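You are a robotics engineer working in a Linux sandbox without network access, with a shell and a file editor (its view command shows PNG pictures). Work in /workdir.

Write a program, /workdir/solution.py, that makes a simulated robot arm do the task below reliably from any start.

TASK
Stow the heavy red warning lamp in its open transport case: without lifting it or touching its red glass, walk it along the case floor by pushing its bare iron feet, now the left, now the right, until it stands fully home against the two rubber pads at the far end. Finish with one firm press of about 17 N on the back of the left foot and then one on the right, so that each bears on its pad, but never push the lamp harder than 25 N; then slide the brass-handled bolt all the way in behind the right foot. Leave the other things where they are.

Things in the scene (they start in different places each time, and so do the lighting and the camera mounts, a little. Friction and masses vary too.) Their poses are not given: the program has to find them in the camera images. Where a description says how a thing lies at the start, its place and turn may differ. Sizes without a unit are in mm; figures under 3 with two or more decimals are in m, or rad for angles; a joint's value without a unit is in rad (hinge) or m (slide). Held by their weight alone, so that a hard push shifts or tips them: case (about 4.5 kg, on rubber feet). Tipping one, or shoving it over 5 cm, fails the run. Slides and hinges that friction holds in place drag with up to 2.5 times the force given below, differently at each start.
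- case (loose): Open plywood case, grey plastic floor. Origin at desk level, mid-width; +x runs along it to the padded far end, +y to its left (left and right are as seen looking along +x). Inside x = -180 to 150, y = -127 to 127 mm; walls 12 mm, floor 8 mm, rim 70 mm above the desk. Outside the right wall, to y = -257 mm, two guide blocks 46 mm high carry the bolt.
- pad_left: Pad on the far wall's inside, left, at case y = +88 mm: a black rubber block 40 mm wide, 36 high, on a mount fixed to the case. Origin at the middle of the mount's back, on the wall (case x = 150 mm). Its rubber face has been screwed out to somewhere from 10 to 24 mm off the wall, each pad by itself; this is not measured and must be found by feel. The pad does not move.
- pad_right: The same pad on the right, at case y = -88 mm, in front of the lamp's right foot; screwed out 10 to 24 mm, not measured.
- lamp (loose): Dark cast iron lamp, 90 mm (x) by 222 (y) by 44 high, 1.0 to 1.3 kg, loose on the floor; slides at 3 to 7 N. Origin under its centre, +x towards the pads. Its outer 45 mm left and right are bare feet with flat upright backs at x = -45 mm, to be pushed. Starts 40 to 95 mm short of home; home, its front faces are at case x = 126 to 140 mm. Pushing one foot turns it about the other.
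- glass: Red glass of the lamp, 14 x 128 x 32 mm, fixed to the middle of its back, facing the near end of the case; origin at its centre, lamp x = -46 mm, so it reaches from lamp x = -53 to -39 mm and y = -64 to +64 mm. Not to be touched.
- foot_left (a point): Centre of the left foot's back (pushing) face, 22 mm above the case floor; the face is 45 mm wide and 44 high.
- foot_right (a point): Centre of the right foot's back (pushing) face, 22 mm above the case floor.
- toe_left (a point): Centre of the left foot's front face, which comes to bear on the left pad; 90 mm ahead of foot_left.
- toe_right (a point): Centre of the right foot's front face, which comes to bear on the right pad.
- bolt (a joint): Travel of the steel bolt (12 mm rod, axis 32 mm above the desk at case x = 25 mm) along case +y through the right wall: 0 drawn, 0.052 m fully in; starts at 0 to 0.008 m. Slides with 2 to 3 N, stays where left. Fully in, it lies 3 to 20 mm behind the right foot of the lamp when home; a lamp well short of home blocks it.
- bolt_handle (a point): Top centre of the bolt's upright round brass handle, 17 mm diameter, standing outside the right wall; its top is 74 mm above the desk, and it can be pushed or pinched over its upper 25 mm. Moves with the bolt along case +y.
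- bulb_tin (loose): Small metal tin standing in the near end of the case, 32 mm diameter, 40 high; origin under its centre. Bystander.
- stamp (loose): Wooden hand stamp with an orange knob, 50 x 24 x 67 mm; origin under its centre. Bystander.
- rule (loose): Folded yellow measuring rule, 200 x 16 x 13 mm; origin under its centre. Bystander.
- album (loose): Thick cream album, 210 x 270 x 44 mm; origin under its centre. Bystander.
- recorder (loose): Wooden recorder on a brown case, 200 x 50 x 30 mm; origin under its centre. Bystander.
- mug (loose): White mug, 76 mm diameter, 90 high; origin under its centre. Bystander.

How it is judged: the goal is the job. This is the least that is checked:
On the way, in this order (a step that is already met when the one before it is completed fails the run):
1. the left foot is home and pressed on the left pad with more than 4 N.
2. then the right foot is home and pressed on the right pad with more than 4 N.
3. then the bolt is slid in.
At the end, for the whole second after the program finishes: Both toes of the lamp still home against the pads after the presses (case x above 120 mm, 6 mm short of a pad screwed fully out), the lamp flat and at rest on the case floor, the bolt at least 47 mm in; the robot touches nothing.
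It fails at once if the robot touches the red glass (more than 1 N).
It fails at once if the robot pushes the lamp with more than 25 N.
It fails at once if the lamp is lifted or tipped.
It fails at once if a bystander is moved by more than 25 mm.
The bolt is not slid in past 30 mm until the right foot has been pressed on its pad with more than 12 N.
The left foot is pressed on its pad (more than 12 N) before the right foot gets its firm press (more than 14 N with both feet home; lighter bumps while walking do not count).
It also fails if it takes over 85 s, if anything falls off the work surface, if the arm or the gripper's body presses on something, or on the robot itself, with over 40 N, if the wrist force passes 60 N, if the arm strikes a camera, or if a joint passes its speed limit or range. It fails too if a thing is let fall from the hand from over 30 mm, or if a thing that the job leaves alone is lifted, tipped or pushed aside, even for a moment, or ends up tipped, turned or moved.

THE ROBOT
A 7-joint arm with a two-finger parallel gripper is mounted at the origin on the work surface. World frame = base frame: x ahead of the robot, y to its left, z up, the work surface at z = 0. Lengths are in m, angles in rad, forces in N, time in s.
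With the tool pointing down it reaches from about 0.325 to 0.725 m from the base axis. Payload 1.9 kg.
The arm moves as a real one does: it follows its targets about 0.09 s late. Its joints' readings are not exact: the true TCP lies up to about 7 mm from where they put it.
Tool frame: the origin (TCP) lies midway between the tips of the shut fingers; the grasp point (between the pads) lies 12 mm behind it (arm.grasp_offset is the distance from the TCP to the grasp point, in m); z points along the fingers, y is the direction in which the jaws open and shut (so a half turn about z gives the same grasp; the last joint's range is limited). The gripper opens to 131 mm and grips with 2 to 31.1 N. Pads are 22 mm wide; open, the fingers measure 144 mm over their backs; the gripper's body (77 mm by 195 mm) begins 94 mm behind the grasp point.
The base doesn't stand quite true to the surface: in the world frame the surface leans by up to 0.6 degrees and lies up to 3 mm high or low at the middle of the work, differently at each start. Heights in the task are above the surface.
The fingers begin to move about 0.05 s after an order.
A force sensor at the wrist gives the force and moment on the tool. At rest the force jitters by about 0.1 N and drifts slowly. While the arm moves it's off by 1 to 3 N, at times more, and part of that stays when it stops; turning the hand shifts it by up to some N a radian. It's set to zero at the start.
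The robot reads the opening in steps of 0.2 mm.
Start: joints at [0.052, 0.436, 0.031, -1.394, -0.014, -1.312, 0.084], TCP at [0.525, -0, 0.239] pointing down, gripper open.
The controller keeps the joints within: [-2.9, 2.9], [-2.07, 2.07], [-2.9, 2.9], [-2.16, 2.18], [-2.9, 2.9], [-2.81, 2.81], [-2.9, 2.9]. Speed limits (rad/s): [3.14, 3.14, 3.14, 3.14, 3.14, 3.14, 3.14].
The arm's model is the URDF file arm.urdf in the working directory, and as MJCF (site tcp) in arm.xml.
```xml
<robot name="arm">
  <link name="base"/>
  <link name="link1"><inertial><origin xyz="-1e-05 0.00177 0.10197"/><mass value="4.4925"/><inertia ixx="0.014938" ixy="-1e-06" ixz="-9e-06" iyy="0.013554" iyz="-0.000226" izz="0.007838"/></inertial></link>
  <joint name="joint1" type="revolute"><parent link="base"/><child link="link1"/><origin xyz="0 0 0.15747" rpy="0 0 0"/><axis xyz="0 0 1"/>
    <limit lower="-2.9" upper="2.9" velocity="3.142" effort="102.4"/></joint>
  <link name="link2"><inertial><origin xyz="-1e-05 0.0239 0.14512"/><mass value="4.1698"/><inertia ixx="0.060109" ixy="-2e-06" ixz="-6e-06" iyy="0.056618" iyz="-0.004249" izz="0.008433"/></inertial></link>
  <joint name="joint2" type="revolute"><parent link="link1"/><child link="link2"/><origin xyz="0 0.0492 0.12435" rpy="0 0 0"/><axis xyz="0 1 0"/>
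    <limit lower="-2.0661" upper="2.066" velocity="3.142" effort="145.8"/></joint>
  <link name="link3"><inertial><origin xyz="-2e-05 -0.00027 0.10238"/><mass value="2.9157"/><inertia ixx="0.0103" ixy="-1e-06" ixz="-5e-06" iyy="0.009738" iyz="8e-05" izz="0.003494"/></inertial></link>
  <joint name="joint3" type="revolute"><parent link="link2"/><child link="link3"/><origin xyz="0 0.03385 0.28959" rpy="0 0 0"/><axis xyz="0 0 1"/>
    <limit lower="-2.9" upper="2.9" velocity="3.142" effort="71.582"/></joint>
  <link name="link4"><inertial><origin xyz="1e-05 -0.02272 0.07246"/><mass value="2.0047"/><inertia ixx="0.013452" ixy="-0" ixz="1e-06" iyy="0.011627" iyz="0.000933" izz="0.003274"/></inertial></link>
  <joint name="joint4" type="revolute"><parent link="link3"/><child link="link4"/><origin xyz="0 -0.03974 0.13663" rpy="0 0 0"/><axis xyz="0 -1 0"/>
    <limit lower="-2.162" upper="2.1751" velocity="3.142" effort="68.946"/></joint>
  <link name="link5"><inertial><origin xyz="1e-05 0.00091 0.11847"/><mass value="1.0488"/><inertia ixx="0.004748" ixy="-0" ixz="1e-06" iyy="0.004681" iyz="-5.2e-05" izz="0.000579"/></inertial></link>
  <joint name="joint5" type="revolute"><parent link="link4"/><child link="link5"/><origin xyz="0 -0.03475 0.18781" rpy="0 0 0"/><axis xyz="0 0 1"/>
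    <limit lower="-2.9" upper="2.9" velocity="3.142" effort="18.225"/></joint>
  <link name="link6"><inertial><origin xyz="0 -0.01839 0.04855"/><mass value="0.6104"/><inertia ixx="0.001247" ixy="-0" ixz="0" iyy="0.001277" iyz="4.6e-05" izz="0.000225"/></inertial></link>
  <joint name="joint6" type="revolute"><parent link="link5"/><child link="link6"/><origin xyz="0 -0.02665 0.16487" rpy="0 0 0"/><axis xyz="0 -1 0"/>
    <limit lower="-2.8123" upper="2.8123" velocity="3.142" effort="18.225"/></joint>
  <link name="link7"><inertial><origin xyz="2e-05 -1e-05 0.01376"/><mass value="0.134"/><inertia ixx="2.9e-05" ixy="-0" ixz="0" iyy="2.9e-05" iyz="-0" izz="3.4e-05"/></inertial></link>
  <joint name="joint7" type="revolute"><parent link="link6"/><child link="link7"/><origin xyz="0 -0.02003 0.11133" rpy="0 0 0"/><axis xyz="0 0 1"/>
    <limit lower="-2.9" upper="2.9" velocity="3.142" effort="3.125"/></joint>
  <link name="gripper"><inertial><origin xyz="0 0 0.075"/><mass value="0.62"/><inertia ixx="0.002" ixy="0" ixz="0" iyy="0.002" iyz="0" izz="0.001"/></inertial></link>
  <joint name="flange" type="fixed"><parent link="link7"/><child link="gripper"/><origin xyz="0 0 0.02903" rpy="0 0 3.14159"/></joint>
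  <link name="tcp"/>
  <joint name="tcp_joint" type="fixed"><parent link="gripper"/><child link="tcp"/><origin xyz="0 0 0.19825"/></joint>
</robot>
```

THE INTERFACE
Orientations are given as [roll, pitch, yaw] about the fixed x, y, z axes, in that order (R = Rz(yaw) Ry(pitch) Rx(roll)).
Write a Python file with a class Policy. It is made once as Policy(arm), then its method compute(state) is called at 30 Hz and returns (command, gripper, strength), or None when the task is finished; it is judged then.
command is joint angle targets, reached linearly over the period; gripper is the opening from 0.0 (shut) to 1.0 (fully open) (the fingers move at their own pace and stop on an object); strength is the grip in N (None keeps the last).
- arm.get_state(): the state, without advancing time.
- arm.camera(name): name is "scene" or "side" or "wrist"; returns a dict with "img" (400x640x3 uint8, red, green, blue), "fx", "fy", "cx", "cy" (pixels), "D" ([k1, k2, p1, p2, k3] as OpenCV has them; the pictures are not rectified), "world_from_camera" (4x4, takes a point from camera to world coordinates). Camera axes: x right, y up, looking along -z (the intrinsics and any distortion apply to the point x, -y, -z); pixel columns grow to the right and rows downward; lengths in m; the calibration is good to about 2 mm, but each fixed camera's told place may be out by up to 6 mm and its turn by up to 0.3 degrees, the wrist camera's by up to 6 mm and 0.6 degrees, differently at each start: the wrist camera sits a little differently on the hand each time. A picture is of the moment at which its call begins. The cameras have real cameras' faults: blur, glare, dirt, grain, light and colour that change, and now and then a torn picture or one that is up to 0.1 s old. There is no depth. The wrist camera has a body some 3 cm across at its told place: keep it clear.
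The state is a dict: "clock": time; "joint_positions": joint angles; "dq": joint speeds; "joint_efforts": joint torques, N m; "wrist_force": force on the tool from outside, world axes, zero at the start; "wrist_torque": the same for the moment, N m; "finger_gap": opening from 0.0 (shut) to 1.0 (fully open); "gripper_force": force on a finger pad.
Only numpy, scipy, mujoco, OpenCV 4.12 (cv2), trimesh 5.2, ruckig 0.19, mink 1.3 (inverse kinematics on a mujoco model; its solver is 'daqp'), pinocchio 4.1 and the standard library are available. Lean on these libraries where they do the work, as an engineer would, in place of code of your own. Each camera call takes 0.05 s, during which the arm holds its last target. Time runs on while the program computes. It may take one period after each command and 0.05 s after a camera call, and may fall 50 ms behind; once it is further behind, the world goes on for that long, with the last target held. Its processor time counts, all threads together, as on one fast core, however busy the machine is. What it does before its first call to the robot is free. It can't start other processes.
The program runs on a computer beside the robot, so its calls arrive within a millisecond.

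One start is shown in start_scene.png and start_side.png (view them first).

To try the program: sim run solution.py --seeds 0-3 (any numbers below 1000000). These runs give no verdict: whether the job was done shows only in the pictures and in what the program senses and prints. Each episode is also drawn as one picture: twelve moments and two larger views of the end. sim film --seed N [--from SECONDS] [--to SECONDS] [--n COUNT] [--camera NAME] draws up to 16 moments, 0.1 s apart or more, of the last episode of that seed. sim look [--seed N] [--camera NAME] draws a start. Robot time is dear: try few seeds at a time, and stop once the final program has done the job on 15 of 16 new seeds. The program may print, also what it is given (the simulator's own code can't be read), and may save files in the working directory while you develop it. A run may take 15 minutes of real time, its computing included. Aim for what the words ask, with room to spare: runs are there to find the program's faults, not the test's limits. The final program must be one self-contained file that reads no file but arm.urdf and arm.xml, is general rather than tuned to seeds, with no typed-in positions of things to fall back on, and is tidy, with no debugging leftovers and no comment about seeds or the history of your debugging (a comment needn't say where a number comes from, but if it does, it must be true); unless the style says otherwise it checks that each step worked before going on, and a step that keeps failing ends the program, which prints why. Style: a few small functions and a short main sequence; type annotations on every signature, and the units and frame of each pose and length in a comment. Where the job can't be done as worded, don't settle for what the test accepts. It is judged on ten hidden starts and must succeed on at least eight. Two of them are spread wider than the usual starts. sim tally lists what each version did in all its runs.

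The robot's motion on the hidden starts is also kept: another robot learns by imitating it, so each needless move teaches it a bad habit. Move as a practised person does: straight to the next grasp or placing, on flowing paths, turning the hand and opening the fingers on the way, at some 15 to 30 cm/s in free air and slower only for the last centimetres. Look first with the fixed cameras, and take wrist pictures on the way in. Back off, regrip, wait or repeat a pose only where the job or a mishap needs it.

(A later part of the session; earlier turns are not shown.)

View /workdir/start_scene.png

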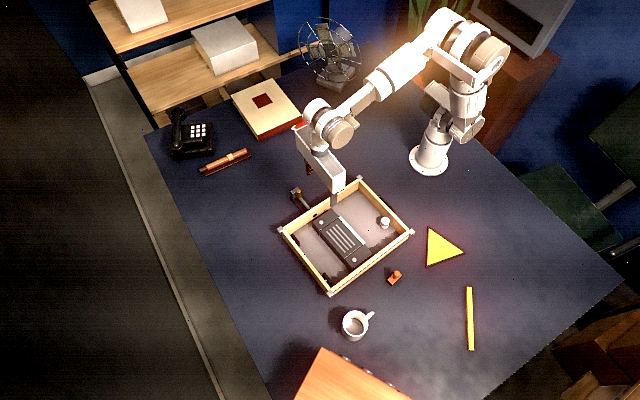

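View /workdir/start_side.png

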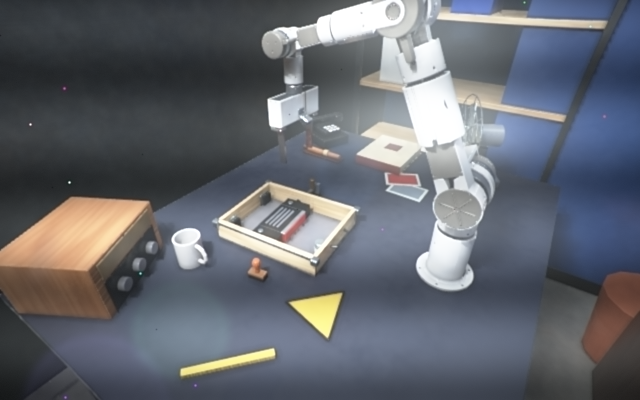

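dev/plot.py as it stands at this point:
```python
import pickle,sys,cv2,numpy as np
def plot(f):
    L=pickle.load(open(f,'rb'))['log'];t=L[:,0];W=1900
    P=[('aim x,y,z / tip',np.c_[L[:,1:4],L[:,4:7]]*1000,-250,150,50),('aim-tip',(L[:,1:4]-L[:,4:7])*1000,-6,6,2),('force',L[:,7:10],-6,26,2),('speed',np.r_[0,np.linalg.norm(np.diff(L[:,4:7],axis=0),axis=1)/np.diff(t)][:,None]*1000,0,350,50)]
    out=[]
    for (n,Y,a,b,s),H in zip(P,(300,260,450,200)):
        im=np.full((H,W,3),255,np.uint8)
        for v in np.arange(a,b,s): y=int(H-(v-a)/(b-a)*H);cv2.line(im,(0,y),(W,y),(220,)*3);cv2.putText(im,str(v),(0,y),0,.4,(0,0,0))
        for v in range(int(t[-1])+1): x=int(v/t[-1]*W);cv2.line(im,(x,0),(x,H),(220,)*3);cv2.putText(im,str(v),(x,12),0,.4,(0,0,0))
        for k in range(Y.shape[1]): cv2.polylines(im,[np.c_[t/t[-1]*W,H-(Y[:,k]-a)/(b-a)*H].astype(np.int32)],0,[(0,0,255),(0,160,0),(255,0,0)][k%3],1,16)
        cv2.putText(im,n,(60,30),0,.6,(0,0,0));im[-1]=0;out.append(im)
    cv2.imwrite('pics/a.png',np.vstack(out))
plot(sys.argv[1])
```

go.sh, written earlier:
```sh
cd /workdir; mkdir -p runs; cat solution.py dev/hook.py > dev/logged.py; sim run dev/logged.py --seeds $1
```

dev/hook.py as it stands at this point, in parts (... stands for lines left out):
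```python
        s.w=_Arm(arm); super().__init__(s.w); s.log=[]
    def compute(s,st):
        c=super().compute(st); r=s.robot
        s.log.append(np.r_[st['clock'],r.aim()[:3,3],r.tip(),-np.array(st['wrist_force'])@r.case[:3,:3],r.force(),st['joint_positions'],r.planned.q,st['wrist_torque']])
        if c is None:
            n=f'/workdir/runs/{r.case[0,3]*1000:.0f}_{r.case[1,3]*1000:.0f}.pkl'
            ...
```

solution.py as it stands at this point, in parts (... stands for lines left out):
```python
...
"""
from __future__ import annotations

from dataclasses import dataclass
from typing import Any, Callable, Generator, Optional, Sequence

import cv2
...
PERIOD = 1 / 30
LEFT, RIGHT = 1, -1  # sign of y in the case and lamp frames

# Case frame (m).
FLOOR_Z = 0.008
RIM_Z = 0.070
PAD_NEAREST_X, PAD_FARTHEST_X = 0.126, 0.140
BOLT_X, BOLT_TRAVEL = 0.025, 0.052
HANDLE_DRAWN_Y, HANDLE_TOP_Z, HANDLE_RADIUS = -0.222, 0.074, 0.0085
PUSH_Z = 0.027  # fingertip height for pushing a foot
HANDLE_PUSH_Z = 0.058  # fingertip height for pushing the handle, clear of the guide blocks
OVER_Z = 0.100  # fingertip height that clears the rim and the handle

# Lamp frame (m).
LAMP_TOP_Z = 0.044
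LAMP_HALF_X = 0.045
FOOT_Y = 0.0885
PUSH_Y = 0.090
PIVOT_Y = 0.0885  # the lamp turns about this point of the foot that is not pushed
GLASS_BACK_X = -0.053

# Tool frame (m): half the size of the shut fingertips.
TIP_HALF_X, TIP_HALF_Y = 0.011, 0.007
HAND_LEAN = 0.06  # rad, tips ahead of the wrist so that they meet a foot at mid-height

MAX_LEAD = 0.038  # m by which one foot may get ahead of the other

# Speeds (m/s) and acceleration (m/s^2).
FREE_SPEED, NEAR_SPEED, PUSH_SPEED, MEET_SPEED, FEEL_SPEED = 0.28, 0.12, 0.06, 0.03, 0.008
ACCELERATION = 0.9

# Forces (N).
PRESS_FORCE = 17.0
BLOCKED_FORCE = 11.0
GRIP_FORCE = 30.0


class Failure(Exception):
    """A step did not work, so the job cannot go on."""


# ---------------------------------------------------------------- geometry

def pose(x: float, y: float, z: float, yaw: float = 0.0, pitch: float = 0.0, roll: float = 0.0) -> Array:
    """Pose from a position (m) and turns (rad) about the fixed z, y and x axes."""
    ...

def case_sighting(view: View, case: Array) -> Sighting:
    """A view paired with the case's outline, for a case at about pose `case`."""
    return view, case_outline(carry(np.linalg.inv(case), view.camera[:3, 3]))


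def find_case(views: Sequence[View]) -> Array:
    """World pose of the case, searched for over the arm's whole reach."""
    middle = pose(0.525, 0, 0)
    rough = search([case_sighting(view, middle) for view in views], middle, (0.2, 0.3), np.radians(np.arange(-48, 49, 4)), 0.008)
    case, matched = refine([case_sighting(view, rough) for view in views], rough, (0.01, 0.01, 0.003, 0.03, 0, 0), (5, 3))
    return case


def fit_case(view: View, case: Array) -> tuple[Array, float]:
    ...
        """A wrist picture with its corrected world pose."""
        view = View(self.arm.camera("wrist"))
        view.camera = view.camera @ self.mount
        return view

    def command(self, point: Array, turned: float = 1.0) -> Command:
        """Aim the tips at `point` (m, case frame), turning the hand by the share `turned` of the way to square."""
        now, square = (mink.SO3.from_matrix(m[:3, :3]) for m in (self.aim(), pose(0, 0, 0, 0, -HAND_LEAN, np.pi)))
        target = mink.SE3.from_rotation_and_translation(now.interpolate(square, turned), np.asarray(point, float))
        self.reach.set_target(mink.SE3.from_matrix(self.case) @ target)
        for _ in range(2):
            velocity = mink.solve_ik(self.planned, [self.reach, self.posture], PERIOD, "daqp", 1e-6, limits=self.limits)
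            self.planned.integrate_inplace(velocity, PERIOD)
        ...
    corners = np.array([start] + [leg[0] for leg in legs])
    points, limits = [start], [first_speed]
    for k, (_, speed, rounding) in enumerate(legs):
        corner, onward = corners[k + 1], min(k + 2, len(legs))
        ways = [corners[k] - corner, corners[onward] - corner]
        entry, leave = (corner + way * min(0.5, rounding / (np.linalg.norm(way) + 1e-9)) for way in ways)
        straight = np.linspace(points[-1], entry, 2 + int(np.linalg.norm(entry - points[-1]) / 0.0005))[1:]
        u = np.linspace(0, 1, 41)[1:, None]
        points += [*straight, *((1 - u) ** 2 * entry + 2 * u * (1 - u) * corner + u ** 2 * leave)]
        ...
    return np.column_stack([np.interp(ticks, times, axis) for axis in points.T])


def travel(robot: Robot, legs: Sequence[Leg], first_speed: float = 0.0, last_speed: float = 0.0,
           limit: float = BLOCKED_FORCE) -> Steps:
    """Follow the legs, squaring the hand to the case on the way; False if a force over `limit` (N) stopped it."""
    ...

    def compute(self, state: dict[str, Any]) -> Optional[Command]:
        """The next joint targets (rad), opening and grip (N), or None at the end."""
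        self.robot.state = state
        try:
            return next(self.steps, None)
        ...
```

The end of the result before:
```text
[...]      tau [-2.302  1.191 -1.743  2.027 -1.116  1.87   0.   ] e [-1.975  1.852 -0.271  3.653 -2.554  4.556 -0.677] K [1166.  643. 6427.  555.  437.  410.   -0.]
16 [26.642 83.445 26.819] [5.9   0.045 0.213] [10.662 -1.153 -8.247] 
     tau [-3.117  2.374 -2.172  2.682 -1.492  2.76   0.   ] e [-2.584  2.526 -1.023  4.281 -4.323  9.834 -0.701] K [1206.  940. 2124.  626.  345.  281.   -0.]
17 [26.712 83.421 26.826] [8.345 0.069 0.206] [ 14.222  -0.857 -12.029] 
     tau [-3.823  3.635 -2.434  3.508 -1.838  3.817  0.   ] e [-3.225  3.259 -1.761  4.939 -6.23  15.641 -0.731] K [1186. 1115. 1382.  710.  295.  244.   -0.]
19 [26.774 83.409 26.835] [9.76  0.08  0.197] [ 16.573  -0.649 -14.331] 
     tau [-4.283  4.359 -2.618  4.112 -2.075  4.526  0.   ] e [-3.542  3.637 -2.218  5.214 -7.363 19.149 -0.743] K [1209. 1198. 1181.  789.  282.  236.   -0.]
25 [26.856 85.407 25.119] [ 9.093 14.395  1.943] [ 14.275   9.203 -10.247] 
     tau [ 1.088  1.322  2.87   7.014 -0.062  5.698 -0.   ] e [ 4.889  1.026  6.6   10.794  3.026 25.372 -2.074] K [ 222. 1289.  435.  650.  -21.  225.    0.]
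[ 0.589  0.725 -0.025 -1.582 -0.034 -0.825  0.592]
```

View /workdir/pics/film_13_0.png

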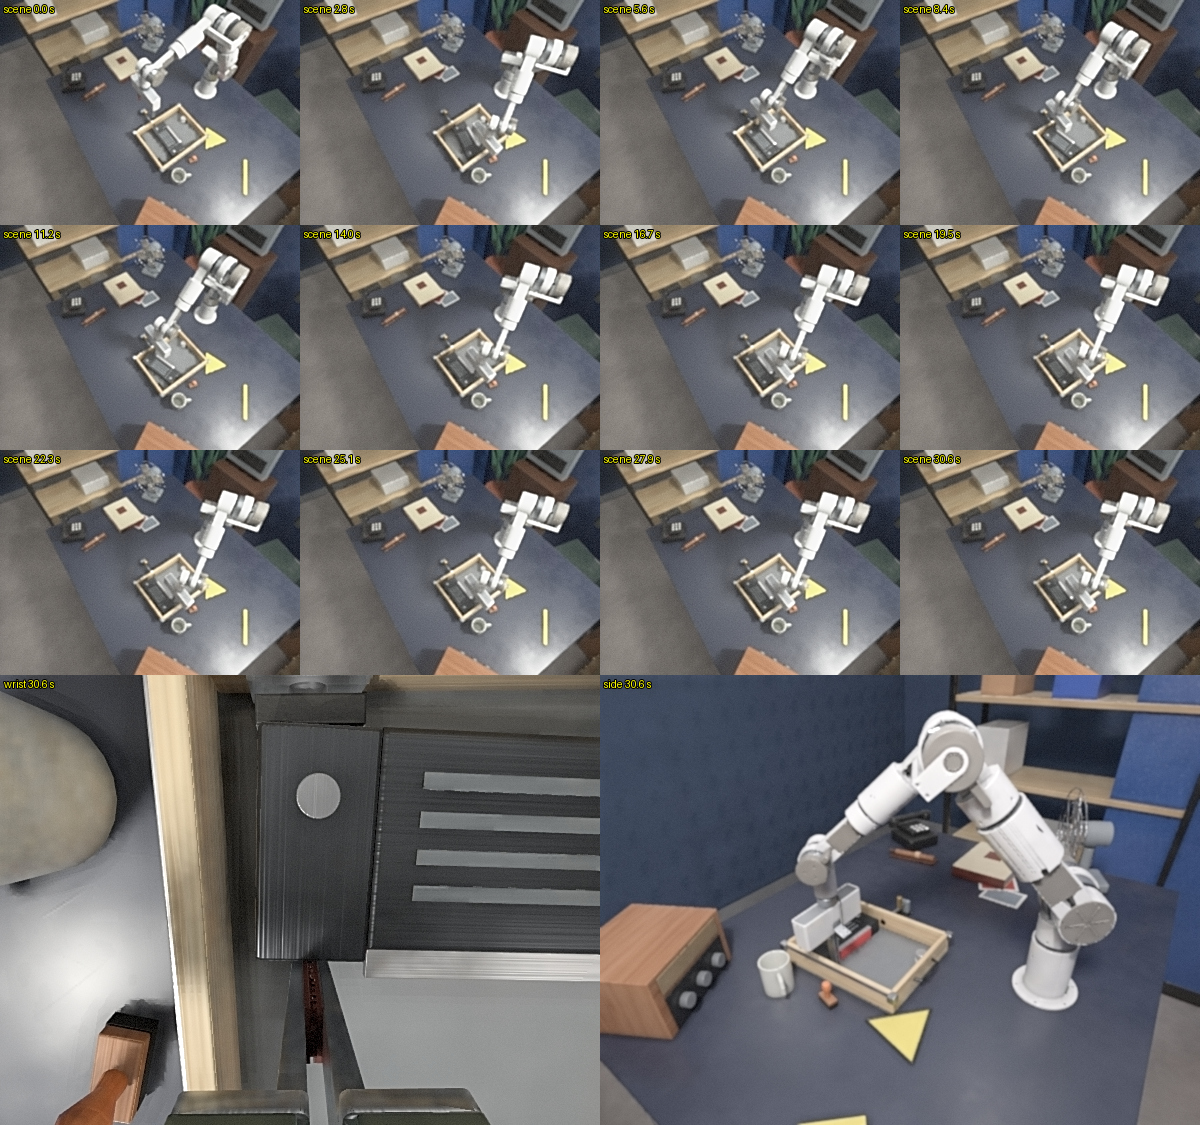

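```bash
cd /workdir; python - <<'E'
s=open('solution.py').read()
a=s.index('# Case frame (m).');b=s.index('class Failure')
s=s[:a]+'''# Case frame (m).
FLOOR_Z, RIM_Z = 0.008, 0.070
HOME_X = 0.120  # a toe beyond this is home
PAD_NEAREST_X, PAD_FARTHEST_X = 0.126, 0.140
BOLT_X, BOLT_TRAVEL, BOLT_SLACK = 0.025, 0.052, 0.004
HANDLE_DRAWN_Y, HANDLE_TOP_Z, HANDLE_RADIUS = -0.222, 0.074, 0.0085

# Lamp frame (m).
LAMP_HALF_X, LAMP_HALF_Y, LAMP_TOP_Z = 0.045, 0.111, 0.044
FOOT_Y = 0.0885
GLASS_BACK_X = -0.053

# Fingertip heights (m) above the case floor.
FOOT_HEIGHT = 0.020
HANDLE_HEIGHT = 0.049  # on the handle, above the guide blocks
CLEAR_HEIGHT = 0.090  # above the rim and the handle

# The shut fingers.
TIP_HALF_X, TIP_HALF_Y = 0.011, 0.007  # m, tool frame
HAND_LEAN = 0.06  # rad, tips ahead of the wrist so that they meet a foot at mid-height

# Walking.
MAX_LEAD = 0.046  # m by which one foot may get ahead of the other
RECOIL = 0.2  # share of a push by which the other foot slips back
CROSSING_GAP = 0.030  # m between the fingers and the feet's backs while passing the glass
TRIES = 3

# Speeds (m/s) and acceleration (m/s^2).
FREE_SPEED, NEAR_SPEED, PUSH_SPEED, FEEL_SPEED = 0.27, 0.16, 0.06, 0.016
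ACCELERATION = 0.7

# Forces (N).
TOUCH_FORCE = 7.0  # a foot has met its pad
PRESS_FORCE = 17.0
BOLT_STOP_FORCE = 13.0
BLOCKED_FORCE = 12.0
GRIP_FORCE = 30.0


'''+s[b:]
s=s.replace("from dataclasses","from collections import deque\nfrom dataclasses").replace("Any, Callable, ","Any, ")
s=s.replace('''    case, matched = refine([case_sighting(view, rough) for view in views], rough, (0.01, 0.01, 0.003, 0.03, 0, 0), (5, 3))
    return case
''','''    return refine([case_sighting(view, rough) for view in views], rough, (0.01, 0.01, 0.003, 0.03, 0, 0), (5, 3))
''').replace('def find_case(views: Sequence[View]) -> Array:','def find_case(views: Sequence[View]) -> tuple[Array, float]:').replace("whole reach.","whole reach, and its match.")
s=s.replace('''free air

''','''free air
        self.readings: deque[Array] = deque(maxlen=15)  # N, world frame: the last half second
        self.overview: Optional[Array] = None  # case-frame pose of the scene camera

    def update(self, state: dict[str, Any]) -> None:
        """Take in this period's state."""
        self.state = state
        self.readings.append(np.array(state["wrist_force"]))

    def tare(self) -> None:
        """Zero the force sensor on the last half second, spent in free air."""
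        self.bias = np.median(self.readings, axis=0)

''').replace("self.robot.state = state","self.robot.update(state)")
s=s.replace('''        return view

    def command''','''        return view

    def scene_view(self) -> View:
        """A picture from the scene camera, in the case frame."""
        view = View(self.arm.camera("scene"))
        view.camera = self.overview
        return view

    def command''')
s=s.replace('''        corner, onward = corners[k + 1], min(k + 2, len(legs))
        ways = [corners[k] - corner, corners[onward] - corner]
        entry, leave = (corner + way * min(0.5, rounding / (np.linalg.norm(way) + 1e-9)) for way in ways)
''','''        corner, onward = corners[k + 1], min(k + 2, len(legs))
        ways = [points[-1] - corner, corners[onward] - corner]
        entry, leave = (corner + way * min(1.0, rounding / (np.linalg.norm(way) + 1e-9)) for way in ways)
''')
a=s.index('def travel(');b=s.index('class Policy')
s=s[:a]+'''def travel(robot: Robot, legs: Sequence[Leg], first_speed: float = 0.0, last_speed: float = 0.0) -> Steps:
    """Follow the legs, squaring the hand to the case on the way. Returns False if something blocked the way."""
    last = robot.aim()[:3, 3]
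    path = plan_path(last, legs, first_speed, last_speed)
    turn_left = 1 + np.cos(np.linspace(0, np.pi, len(path) + 1))
    for k, point in enumerate(path):
        if robot.force() @ (point - last) > BLOCKED_FORCE * np.linalg.norm(point - last):
            return False
        yield robot.command(point, 1 - turn_left[k + 1] / turn_left[k])
        last = point
    return True


def move(robot: Robot, legs: Sequence[Leg], last_speed: float = 0.0) -> Steps:
    """Take any load off the fingers, then follow the legs through free air."""
    unload = [(robot.tip(), PUSH_SPEED, 0.003)] if np.linalg.norm(robot.force()) > 4.0 else []
    if not (yield from travel(robot, [*unload, *legs], 0.0, last_speed)):
        yield from travel(robot, [(robot.tip(), PUSH_SPEED, 0.0)])
        raise Failure("the hand ran into something on its way")
    robot.tare()


def hold(robot: Robot, seconds: float) -> Steps:
    """Keep the present aim."""
    for _ in range(round(seconds / PERIOD)):
        yield robot.planned.q.copy(), 0.0, GRIP_FORCE


def press(robot: Robot, axis: int, force: float, end: float, firm: bool = False) -> Steps:
    """Feel along a case axis until `force` (N) is met; False if the tips get to `end` (m) first.

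    The arm gives downwards when it pushes forwards, so under load the height yields to keep the push level.
    A firm press eases up to its force instead of stopping as it passes it.
    """
    point = robot.aim()[:3, 3]
    for _ in range(round(8.0 / PERIOD)):
        pushing = robot.force()
        short = force - pushing[axis]
        if short < 0.1 or robot.tip()[axis] > end:
            break
        point[axis] += PERIOD * (min(FEEL_SPEED, 0.002 + 0.0025 * short) if firm else FEEL_SPEED)
        if pushing[axis] > 4.0:
            point[2] -= PERIOD * 0.001 * (pushing[2] + 0.5)
        yield robot.command(point)
    return short < 0.1


# ---------------------------------------------------------------- the lamp (poses in the case frame)

def toe_x(lamp: Array, side: int, y: float = FOOT_Y) -> float:
    """How far along the case (m) a foot's front face is, at `y` (m) from the lamp's middle."""
    return float(carry(lamp, (LAMP_HALF_X, side * y, 0))[0])


def behind(lamp: Array, side: int, gap: float, height: float = FOOT_HEIGHT) -> Array:
    """Fingertip position (m, case frame) `gap` (m) behind a foot and `height` (m) above the floor."""
    return carry(lamp, (-LAMP_HALF_X - TIP_HALF_X - gap, side * FOOT_Y, height))


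def pushed(lamp: Array, side: int, distance: float) -> Array:
    """Pose that the lamp should take when one foot is pushed by `distance` (m), edging to the case's middle."""
    yaw = np.arcsin(np.clip(lamp[1, 0] - side * (1 + RECOIL) * distance / (2 * FOOT_Y), -0.6, 0.6))
    centring = np.clip(lamp[1, 3], -0.1 * abs(distance), 0.1 * abs(distance))
    return pose(lamp[0, 3] + (1 - RECOIL) * distance / 2, lamp[1, 3] - centring, lamp[2, 3], yaw)


def plan_strides(lamp: Array, count: int) -> tuple[int, float, float]:
    """For `count` strides, the last taking the left foot home: the first foot, its stride (m) and the lead (m)."""
    side = LEFT if count % 2 else RIGHT
    behind_by = toe_x(lamp, -side) - toe_x(lamp, side)
    to_go = (PAD_NEAREST_X + PAD_FARTHEST_X) / 2 - LAMP_HALF_X - lamp[0, 3]
    gain = (1 - RECOIL) / (1 + RECOIL) / 2  # advance of the lamp's middle per change of lead
    lead = (to_go - gain * behind_by) / (0.5 + gain * (2 * count - 1))
    return side, (min(lead, MAX_LEAD) + behind_by) / (1 + RECOIL), lead


def survey(robot: Robot) -> Steps:
    """Find the case and the lamp. The wrist camera, set right on the fingers, ties them to the hand."""
    for _ in range(TRIES):
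        scene, side = (View(robot.arm.camera(name)) for name in ("scene", "side"))
        rough, matched = find_case([scene, side])
        if matched > 0.6:
            break
    else:
        raise Failure("the fixed cameras do not show the case")
    robot.overview = scene.rebase(fit_case(scene, rough)[0]).camera
    robot.mount = fit_mount(robot.wrist_view(), robot.tool())
    for _ in range(TRIES):
        wrist = robot.wrist_view()
        robot.case, case_matched = fit_case(wrist, rough)
        lamp, lamp_matched = fit_lamp([wrist.rebase(robot.case), scene], pose(0.02, 0, FLOOR_Z), (0.07, 0.02), 0.24)
        print("survey", round(matched, 2), round(case_matched, 2), round(lamp_matched, 2), (robot.case[:3, 3] - rough[:3, 3]).round(4), show(robot.case)[:4], show(lamp))  # DBG
        if case_matched > 0.4 and lamp_matched > 0.6:
            return lamp
        yield from move(robot, [((-0.03, 0, 0.24), FREE_SPEED, 0.0)])
        yield from hold(robot, 0.2)
    raise Failure("the wrist camera does not show the case and the lamp")


def show(f): return np.r_[f[:3, 3] * 1000, np.degrees(np.arctan2(f[1, 0], f[0, 0])), toe_x(f, 1) * 1000, toe_x(f, -1) * 1000].round(1).tolist()  # DBG
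def look(robot: Robot, lamp: Array, side: int) -> Steps:
    """Find the lamp again while the fingers rest on the foot they have just pushed."""
    yield from hold(robot, 0.13)
    expected = pushed(lamp, side, robot.tip()[0] - behind(lamp, side, 0)[0])
    for attempt in range(TRIES):
        views = [robot.wrist_view().rebase(robot.case)] + ([robot.scene_view()] if attempt else [])
        lamp, matched = fit_lamp(views, expected, (0.016, 0.016), 0.12)
        print("look", side, round(robot.state["clock"], 1), "exp", show(expected), "got", show(lamp), round(matched, 2), "tip", (carry(np.linalg.inv(lamp), robot.tip()) * 1000).round(1), robot.force().round(1), robot.bias.round(1))  # DBG
        robot.seen = lamp  # DBG
        if matched > 0.3:
            return lamp
    raise Failure("the cameras have lost the lamp")


def reach_foot(robot: Robot, lamp: Array, side: int, last_speed: float) -> Steps:
    """Bring the fingers to just behind a foot: down from above, or round the glass from the other foot."""
    here = robot.tip()
    if here[2] > RIM_Z:
        legs = [(behind(lamp, side, 0.022, CLEAR_HEIGHT + 0.015), FREE_SPEED, 0.06),
                (behind(lamp, side, 0.022), NEAR_SPEED, 0.018)]
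    elif side * here[1] < 0:
        legs = [(behind(lamp, -side, 0) - (CROSSING_GAP, 0, 0), NEAR_SPEED, 0.035),
                (behind(lamp, side, CROSSING_GAP), FREE_SPEED, 0.035)]
    else:
        legs = [(behind(lamp, side, 0.012), PUSH_SPEED, 0.0)]
    yield from move(robot, legs + [(behind(lamp, side, 0.003), PUSH_SPEED, 0.0)], last_speed)


def swing(robot: Robot, lamp: Array, side: int, distance: float, last_speed: float) -> Steps:
    """Go to a foot and push it by `distance` (m) along the arc on which it turns."""
    yield from reach_foot(robot, lamp, side, PUSH_SPEED)
    arc = [(behind(pushed(lamp, side, share * distance), side, 0), PUSH_SPEED, distance / 8) for share in (0.33, 0.67, 1.0)]
    yield from travel(robot, arc, PUSH_SPEED, last_speed)


def stride(robot: Robot, lamp: Array, side: int, distance: float) -> Steps:
    """Push one foot forward by `distance` (m). Returns the lamp's new pose."""
    goal = toe_x(lamp, side) + distance
    for _ in range(TRIES):
        yield from swing(robot, lamp, side, goal - toe_x(lamp, side), 0.0)
        lamp = yield from look(robot, lamp, side)
        if toe_x(lamp, side) > min(goal - 0.012, HOME_X):
            return lamp
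    raise Failure("the lamp does not move when its foot is pushed")


def seat(robot: Robot, lamp: Array, side: int, force: float) -> Steps:
    """Push one foot until it bears on its pad with `force` (N) behind it. Returns the lamp's new pose."""
    firm = force > TOUCH_FORCE
    for _ in range(TRIES):
        free_run = PAD_NEAREST_X - 0.005 - toe_x(lamp, side)
        if free_run > 0.004:
            yield from swing(robot, lamp, side, free_run, FEEL_SPEED)
        else:
            yield from reach_foot(robot, lamp, side, FEEL_SPEED)
        met = yield from press(robot, 0, force, PAD_FARTHEST_X - 2 * LAMP_HALF_X + 0.002, firm)
        yield from hold(robot, 0.15 if firm else 0.0)
        lamp = yield from look(robot, lamp, side)
        if met and max(toe_x(lamp, side), toe_x(lamp, side, LAMP_HALF_Y)) > HOME_X:
            return lamp
    raise Failure(f"the {'left' if side == LEFT else 'right'} foot does not come to bear on its pad")


def walk_home(robot: Robot, lamp: Array) -> Steps:
    """Walk the lamp in as few strides as it takes until both feet have met their pads. Returns its pose."""
    count = next(n for n in range(1, 20) if plan_strides(lamp, n)[2] <= MAX_LEAD)
    for to_go in range(count, 1, -1):
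        side, distance, _ = plan_strides(lamp, to_go)
        lamp = yield from stride(robot, lamp, side, max(distance, 0.005))
    for _ in range(TRIES):
        lamp = yield from seat(robot, lamp, LEFT, TOUCH_FORCE)
        lamp = yield from seat(robot, lamp, RIGHT, TOUCH_FORCE)
        if toe_x(lamp, LEFT) > HOME_X - 0.008:
            return lamp
    raise Failure("the lamp will not stand against both pads")


# ---------------------------------------------------------------- the bolt

def bolt_travel(robot: Robot) -> Optional[float]:
    """How far in (m) the wrist camera sees the bolt, measured from the case's wall; None if it cannot tell."""
    view = robot.wrist_view()
    view.rebase(refine([case_sighting(view, robot.case)], robot.case, (0, 0.004, 0, 0, 0, 0), (10, 4))[0])
    halfway = pose(BOLT_X, HANDLE_DRAWN_Y + BOLT_TRAVEL / 2, HANDLE_TOP_Z)
    rough = search([(view, HANDLE)], halfway, (0.008, 0.036), np.zeros(1), 0.001)
    handle, matched = refine([(view, HANDLE)], rough, (0.003, 0.003, 0, 0, 0, 0), (4, 3))
    print("handle", show(handle)[:2], matched)  # DBG
    return float(handle[1, 3]) - HANDLE_DRAWN_Y if matched > 0.5 else None


def slide_bolt(robot: Robot, floor_z: float) -> Steps:
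    """Push the handle with the back of a finger until the bolt meets its stop, then lift clear.

    `floor_z` (m, case frame) is the floor's height as last seen from close by.
    """
    def at(travel_in: float, height: float) -> Array:
        """Fingertip position (m, case frame) against the handle with the bolt `travel_in` (m) in."""
        return np.array([BOLT_X, HANDLE_DRAWN_Y + travel_in - HANDLE_RADIUS - TIP_HALF_Y, floor_z + height])

    back = robot.tip() - (0.018, 0, 0)
    legs = [(back, PUSH_SPEED, 0.012), ((back[0], back[1], floor_z + CLEAR_HEIGHT + 0.01), FREE_SPEED, 0.03)]
    for _ in range(TRIES):
        legs += [(at(-0.018, CLEAR_HEIGHT + 0.01), FREE_SPEED, 0.03), (at(-0.018, HANDLE_HEIGHT), NEAR_SPEED, 0.012)]
        yield from move(robot, legs + [(at(-0.004, HANDLE_HEIGHT), PUSH_SPEED, 0.0)], PUSH_SPEED)
        yield from travel(robot, [(at(BOLT_TRAVEL - 0.002, HANDLE_HEIGHT), PUSH_SPEED, 0.0)], PUSH_SPEED, FEEL_SPEED)
        met = yield from press(robot, 1, BOLT_STOP_FORCE, at(BOLT_TRAVEL + 0.012, 0)[1])
        felt = robot.tip()[1] - at(0, 0)[1]
        print("bolt", met, felt, robot.force().round(1))  # DBG
        legs = []
        yield from move(robot, [(at(felt - 0.018, HANDLE_HEIGHT), PUSH_SPEED, 0.012),
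                                (at(felt - 0.018, CLEAR_HEIGHT + 0.015), NEAR_SPEED, 0.0)])
        yield from hold(robot, 0.2)
        seen = bolt_travel(robot)
        if met and (felt if seen is None else seen) > BOLT_TRAVEL - BOLT_SLACK:
            return
    raise Failure("the bolt does not go all the way in")


# ---------------------------------------------------------------- the job

def stow_lamp(robot: Robot) -> Steps:
    """The whole job."""
    lamp = yield from survey(robot)
    lamp = yield from walk_home(robot, lamp)
    lamp = yield from seat(robot, lamp, LEFT, PRESS_FORCE)
    lamp = yield from seat(robot, lamp, RIGHT, PRESS_FORCE)
    if toe_x(lamp, LEFT) < HOME_X:
        raise Failure("the left foot came off its pad")
    yield from slide_bolt(robot, lamp[2, 3])
    print("The lamp is home and bolted.")


'''+s[b:]
open('solution.py','w').write(s)
s=open('dev/hook.py').read()
s=s.replace("st['wrist_torque']]","st['wrist_torque'],getattr(r,'seen',np.eye(4)).ravel()]")
open('dev/hook.py','w').write(s)
E
rm runs/*; bash dev/go.sh 1; python dev/plot.py runs/*.pkl
```

View /workdir/pics/a.png

```text
seed 1: ran (25.33 s, 0.05 s of it while the program computed)
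  peaks (forces smoothed over 0.04 s; joint_speed as a share of its limit): {'wrist_N': 17.57, 'joint_speed': 0.22}
  printed:
    survey 1.6 0.68 1.88 [-0.0003 -0.0057  0.004 ] [551.1, 20.3, 1.8, 9.4] [14.4, -0.3, 6.6, -0.7, 60.5, 58.2]
    look 1 2.4 exp [25.6, 0.0, 6.6, -11.7, 87.7, 51.6] got [26.3, 2.0, 7.4, -12.2, 89.0, 51.6] 0.61 tip [-58.1  85.6  19. ] [0.6 0.1 0.3] [ 0.   0.3 -0.2]
    look -1 4.9 exp [49.8, 0.0, 7.4, 10.8, 77.5, 110.5] got [49.9, -3.6, 7.4, 12.5, 74.7, 113.0] 0.66 tip [-57.8 -83.2  19.8] [ 0.4 -0.4 -0. ] [-0.1 -0.2 -0.3]
    look 1 7.8 exp [69.7, 0.0, 7.4, -6.8, 124.8, 103.9] got [69.8, 3.6, 7.3, -8.6, 127.5, 101.0] 0.6 tip [-57.5  83.4  19.7] [ 8.2 -1.3 -6.1] [-0.3  0.5 -0.2]
    look -1 10.9 exp [83.1, 0.3, 7.3, 4.4, 121.2, 134.8] got [84.1, 4.3, 7.1, 4.7, 121.7, 136.2] 0.64 tip [-56.8 -86.3  20. ] [ 8.1 -0.7 -4.8] [-0.  -0.4 -0.1]
    look 1 14.7 exp [87.0, 3.6, 7.1, 1.8, 129.2, 134.8] got [88.1, 3.3, 7.9, 2.1, 129.9, 136.3] 0.59 tip [-56.6  87.1  19.4] [16.9 -1.9 -2.3] [0.  0.5 0.2]
    look -1 18.6 exp [88.2, 3.3, 7.9, 2.2, 129.8, 136.6] got [88.3, 2.8, 7.1, 2.5, 129.5, 137.1] 0.64 tip [-56.6 -89.4  21.3] [17.2 -0.1 -1.9] [-0.1 -0.   0.1]
    bolt True 0.05106708236020002 [-3.7 12.9  2.5]
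    handle [26.0, -173.1] 0.95
    The lamp is home and bolted.
    /workdir/runs/551_20.pkl
seed 1 drawn, picture: /workdir/pics/film_14_1.png
1 run
```

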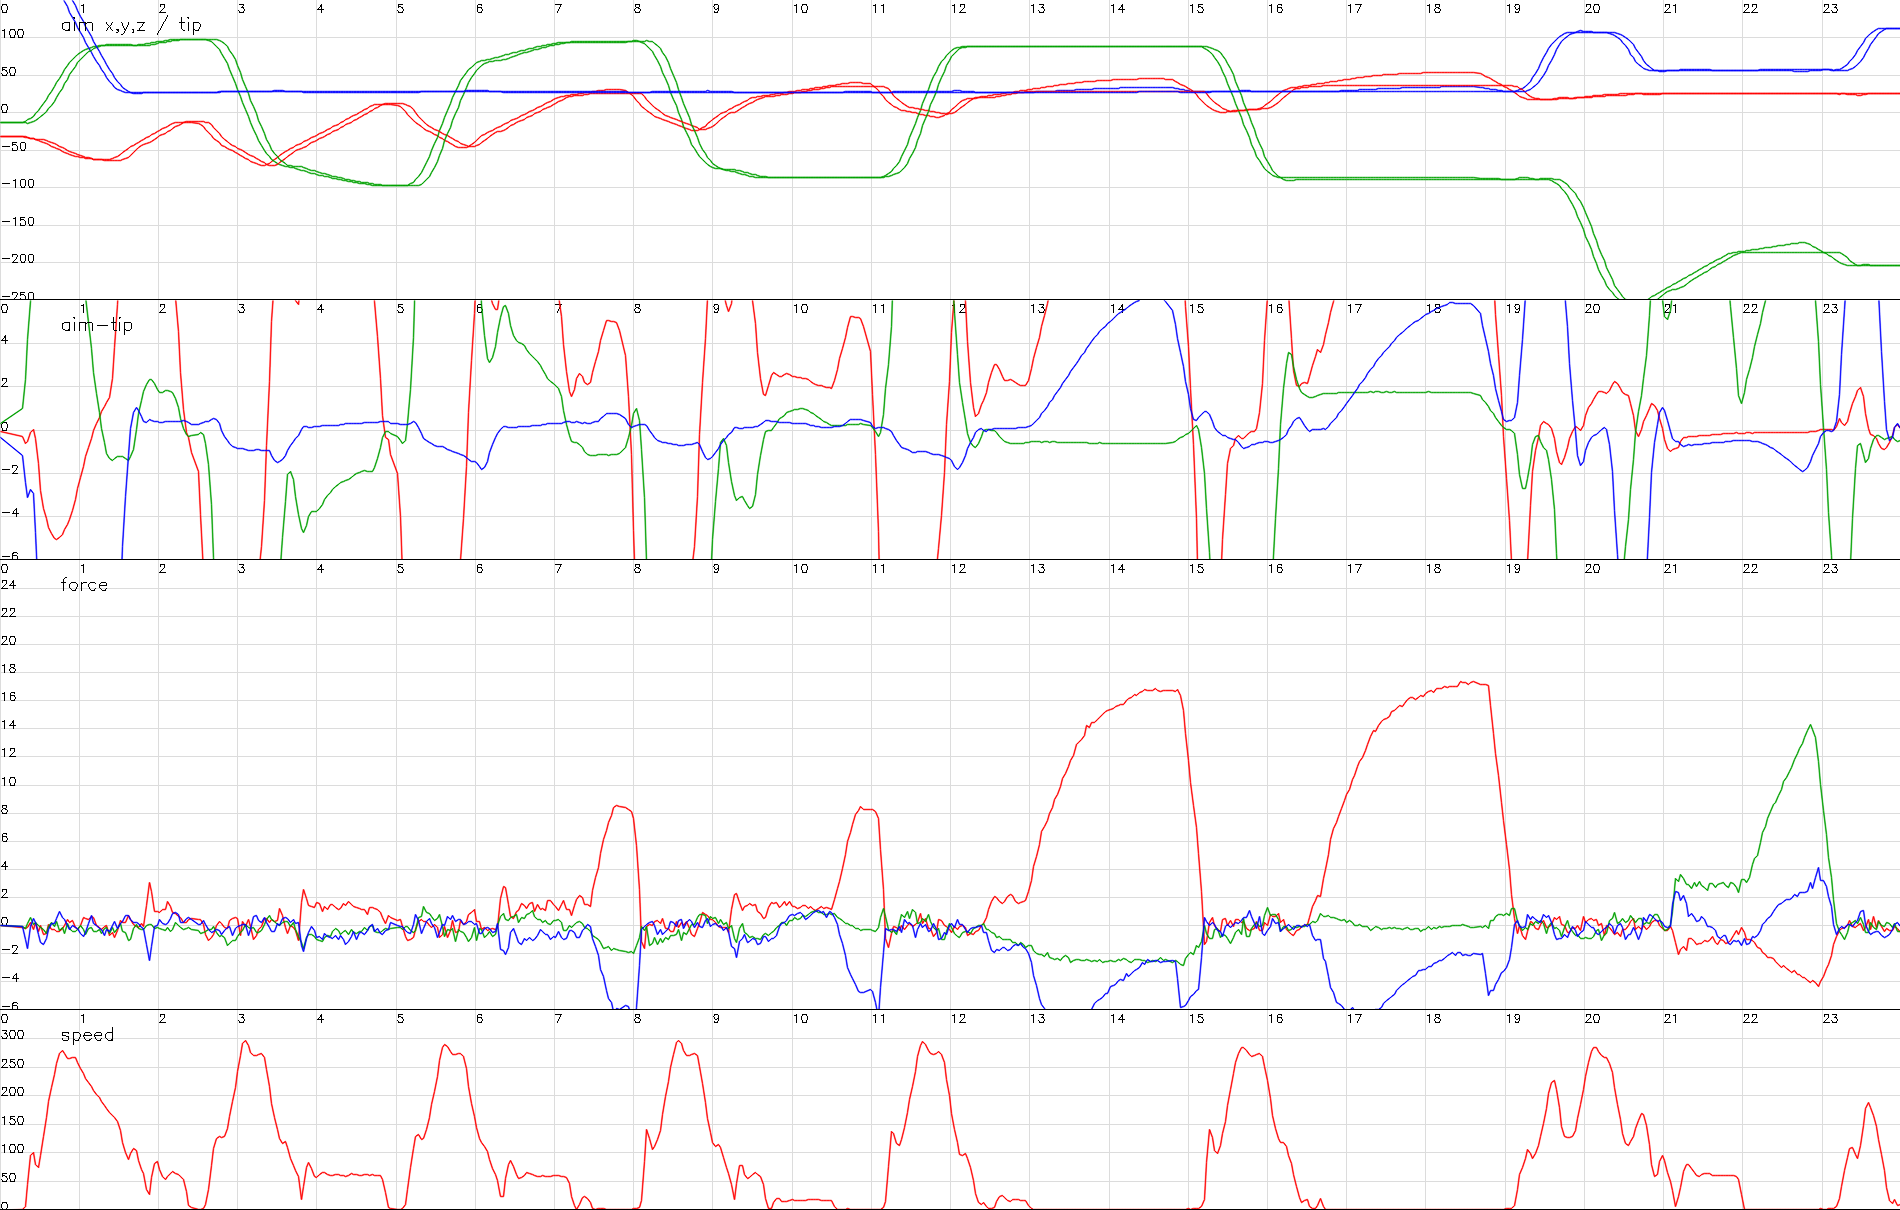

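View /workdir/pics/film_14_1.png

```bash
cd /workdir; cat > dev/cl.py <<'E'
import pickle,sys,numpy as np,glob
for f in sorted(glob.glob('runs/*.pkl')):
    L=pickle.load(open(f,'rb'))['log'];g=[];w=[];h=[]
    for r in L:
        T=r[30:46].reshape(4,4);tip=r[4:7]
        if tip[2]<.06 and abs(tip[1])<.13:
            w.append(.127-abs(tip[1])-.009)
            if T[2,3]>0:
                c=np.array([[tip[0]+a,tip[1]+b,0,1] for a in (-.011,.011) for b in (-.008,0,.008)])@np.linalg.inv(T).T
                d=np.hypot(np.maximum(0,-.053-c[:,0]),np.maximum(0,abs(c[:,1])-.064)).min()
                g.append((d,r[0],np.linalg.norm(r[10:12])))
        if .06>tip[2]>0 and 0: pass
        if .06<tip[2]<.2 and -.15<tip[1]<-.117 and r[0]>5: h.append(tip[2]-.07)
        if -.236<tip[1]<-.2 and tip[2]>.065 and r[0]>5 and r[0]<L[-1,0]-2: h.append(tip[2]-.074)
    g=np.array(g);free=g[g[:,2]<.9]
    inl=(L[:,5]>-.13)
    print(f,'glass %.1f @%.1f'%(g[:,0].min()*1e3,g[g[:,0].argmin(),1]),'wall %.1f'%(min(w)*1e3),'over %.1f'%(min(h)*1e3),'maxF %.1f'%np.linalg.norm(L[inl,7:10],axis=1).max(),'maxUp %.1f'%L[inl,9].max(),'T %.1f'%L[-1,0])
E
python dev/cl.py; sed -i 's/0.002 + 0.0025 \* short/0.003 + 0.004 * short/' solution.py;  bash dev/go.sh 2-5
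```

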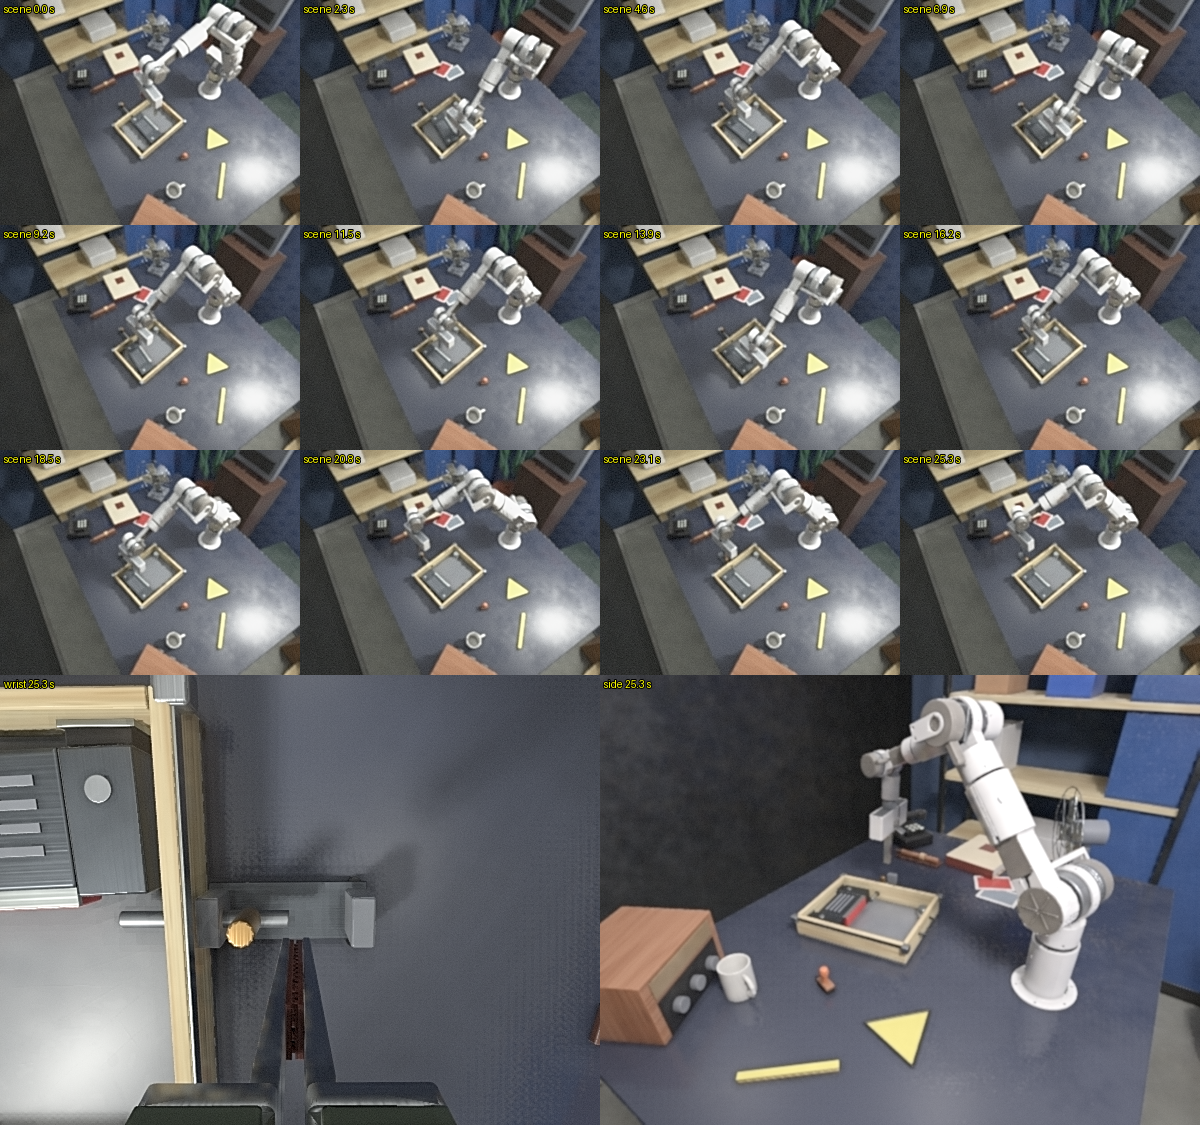

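```text
runs/551_20.pkl glass 11.3 @11.3 wall 20.0 over 32.1 maxF 17.8 maxUp 1.1 T 24.0
seed 2: ran (22.77 s)
  peaks (forces smoothed over 0.04 s; joint_speed as a share of its limit): {'wrist_N': 17.87, 'joint_speed': 0.25}
  printed:
    survey 1.19 0.71 1.88 [ 0.0023 -0.0136 -0.0046] [545.9, 16.1, 3.6, -10.2] [22.1, 2.7, 7.6, -4.6, 74.0, 59.9]
    look -1 2.7 exp [41.1, 0.0, 7.6, 14.0, 63.3, 106.2] got [39.7, -1.3, 6.6, 15.5, 59.3, 106.7] 0.44 tip [-58.  -85.7  21.1] [ 0.8 -0.1  0.2] [-0.2 -0.4 -0.3]
    look 1 5.7 exp [64.7, 0.0, 6.6, -9.0, 123.0, 95.3] got [66.0, 4.8, 6.9, -10.5, 126.4, 94.0] 0.72 tip [-57.4  82.3  19.3] [ 8.   0.3 -5.2] [-0.3  0.2  0.3]
    look -1 8.6 exp [80.5, 1.2, 6.9, 3.6, 119.8, 131.0] got [81.1, 1.3, 6.8, 4.5, 119.0, 133.0] 0.44 tip [-56.9 -83.8  19.8] [ 8.4  0.5 -4.8] [ 0.1 -0.5  0. ]
    look 1 12.4 exp [85.2, 0.2, 6.8, 0.5, 129.4, 131.0] got [86.2, 0.1, 7.5, 0.7, 130.1, 132.2] 0.74 tip [-56.6  85.8  19.5] [17.1 -0.8 -2.8] [-0.  -0.  -0.2]
    look -1 16.0 exp [86.7, 0.0, 7.5, 1.2, 129.8, 133.5] got [87.0, -1.6, 6.7, 1.5, 129.8, 134.3] 0.45 tip [-56.7 -86.3  21.2] [17.2 -1.3 -2.6] [-0.2 -0.8  0. ]
    bolt True 0.05031546103176007 [-1.7 13.3  1.5]
    handle [25.0, -173.2] 0.95
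    The lamp is home and bolted.
    /workdir/runs/546_16.pkl
seed 3: ran (24.83 s, 0.05 s of it while the program computed)
  peaks (forces smoothed over 0.04 s; joint_speed as a share of its limit): {'wrist_N': 17.78, 'joint_speed': 0.27}
  printed:
    survey 1.31 0.75 1.93 [-0.0015 -0.0082 -0.0043] [510.2, -43.8, 0.4, 1.0] [7.5, -0.5, 8.1, -3.5, 57.8, 47.1]
    look 1 2.4 exp [17.5, 0.0, 8.1, -13.3, 81.6, 41.0] got [17.9, 1.2, 7.9, -13.7, 82.5, 40.7] 0.68 tip [-58.   86.3  20.1] [ 0.8 -0.1 -0.3] [-0.3 -0.2 -0.2]
    look -1 5.0 exp [44.4, 0.0, 7.9, 12.3, 69.5, 107.2] got [45.7, -5.3, 8.1, 13.8, 68.4, 110.5] 0.78 tip [-57.9 -81.5  19.7] [ 0.5 -0.6  0.7] [-0.3 -0.5 -0.3]
    look 1 8.1 exp [68.5, 0.0, 8.1, -8.5, 126.2, 99.9] got [68.3, 4.1, 8.2, -10.8, 129.1, 95.9] 0.66 tip [-57.5  82.2  19.5] [ 8.2 -1.6 -5.7] [-0.4  0.2 -0.2]
    look -1 10.9 exp [81.2, 0.9, 8.2, 1.8, 123.4, 129.0] got [81.9, 0.3, 8.1, 2.7, 122.7, 130.9] 0.69 tip [-56.9 -84.6  19.9] [ 8.   0.1 -4.8] [-0.3 -0.4 -0.3]
    look 1 14.7 exp [85.6, 0.0, 8.1, -0.9, 132.0, 129.1] got [86.9, -0.6, 8.1, -0.6, 132.8, 131.0] 0.72 tip [-56.8  85.9  20.1] [17.1 -2.  -2.8] [-0.   0.1  0. ]
    look -1 18.2 exp [86.9, -0.6, 8.1, -0.6, 132.9, 130.9] got [87.2, -2.2, 8.0, -0.3, 132.6, 131.7] 0.68 tip [-56.8 -87.8  20.7] [16.9 -0.8 -2.9] [-0.1 -0.6 -0.5]
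    bolt True 0.04995570744187097 [-3.6 13.1  2.5]
    handle [26.3, -173.2] 1.0
    The lamp is home and bolted.
    /workdir/runs/510_-44.pkl
seed 4: ran (22.05 s, 0.05 s of it while the program computed)
  peaks (forces smoothed over 0.04 s; joint_speed as a share of its limit): {'wrist_N': 17.82, 'joint_speed': 0.28}
  printed:
    survey 1.08 0.74 1.98 [ 0.0074 -0.007  -0.    ] [511.6, 50.6, 4.9, -10.2] [23.1, -1.0, 8.1, -3.6, 73.5, 62.5]
    look -1 2.7 exp [41.2, 0.0, 8.1, 14.1, 63.2, 106.4] got [40.9, -1.3, 8.2, 14.7, 61.9, 106.9] 0.71 tip [-57.8 -86.1  20. ] [ 1.1 -0.1 -0.1] [ 0.1  0.2 -0.4]
    look 1 5.7 exp [65.1, 0.0, 8.2, -9.0, 123.3, 95.8] got [66.4, 5.0, 9.2, -10.1, 126.2, 95.2] 0.72 tip [-57.   82.3  18.5] [ 8.4  0.3 -4.9] [-0.1  0.6  0.1]
    look -1 8.2 exp [78.1, 2.1, 9.2, 1.4, 121.0, 125.3] got [78.1, 0.1, 8.3, 2.4, 119.4, 126.8] 0.71 tip [-56.6 -84.9  20.6] [ 8.2  0.5 -5.9] [-0.2  0.2  0. ]
    look 1 12.1 exp [82.1, 0.0, 8.3, -1.4, 129.2, 124.8] got [83.5, -0.8, 9.2, -0.8, 129.8, 127.3] 0.71 tip [-56.5  86.4  19.3] [17.  -1.3 -2.9] [0.  0.6 0.1]
    look -1 15.4 exp [83.4, -0.8, 9.2, -1.0, 129.9, 126.8] got [82.9, -2.8, 8.1, -0.4, 128.5, 127.3] 0.72 tip [-56.5 -86.6  21.4] [16.9 -0.4 -3.1] [-0.2  0.3  0.2]
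    bolt True 0.05092438583759665 [-1.7 12.9  2. ]
    handle [24.9, -173.8] 0.75
    The lamp is home and bolted.
    /workdir/runs/512_51.pkl
seed 5: ran (22.75 s, 0.05 s of it while the program computed)
  peaks (forces smoothed over 0.04 s; joint_speed as a share of its limit): {'wrist_N': 18.33, 'joint_speed': 0.21}
  printed:
    survey 1.08 0.63 1.59 [-0.0008 -0.0044 -0.0005] [503.7, -76.3, 1.6, -2.0] [28.3, -3.2, 7.3, 3.1, 68.5, 78.0]
    look -1 2.6 exp [39.9, -0.3, 7.3, 14.5, 61.4, 105.6] got [40.6, -1.4, 7.5, 14.6, 61.9, 106.4] 0.49 tip [-58.1 -86.2  19.6] [0.9 0.2 0. ] [ 0.1 -0.1 -0.2]
    look 1 6.1 exp [68.1, 0.0, 7.5, -12.4, 131.1, 93.1] got [69.9, 3.8, 8.1, -13.6, 134.5, 92.8] 0.66 tip [-57.7  81.1  19.1] [ 8.1 -1.9 -5.7] [-0.3 -0.  -0.2]
    look -1 8.9 exp [83.1, 0.6, 8.1, -0.7, 129.2, 127.0] got [83.5, -1.2, 7.9, 0.7, 127.4, 129.6] 0.61 tip [-56.9 -83.8  19.9] [ 8.6 -0.5 -5. ] [-0.5 -0.5  0.1]
    look 1 12.8 exp [87.5, -0.2, 7.9, -3.2, 137.4, 127.5] got [88.3, -1.6, 8.0, -3.4, 138.4, 128.0] 0.62 tip [-57.   85.7  20.1] [17.1 -2.4 -2.7] [-0.2  0.4  0.4]
    look -1 16.2 exp [88.3, -1.6, 8.0, -3.4, 138.4, 128.0] got [86.9, -4.2, 8.1, -2.0, 134.9, 128.8] 0.61 tip [-56.8 -87.3  20.2] [17.   1.2 -2.6] [ 0.1 -0.5  0.1]
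    bolt True 0.049520841484791245 [-2.9 13.4  2.6]
    handle [25.9, -173.2] 0.95
    The lamp is home and bolted.
    /workdir/runs/504_-76.pkl
seed 2 drawn, picture: /workdir/pics/film_18_2.png
seed 3 drawn, picture: /workdir/pics/film_18_3.png
seed 4 drawn, picture: /workdir/pics/film_18_4.png
seed 5 drawn, picture: /workdir/pics/film_18_5.png
4 run
```

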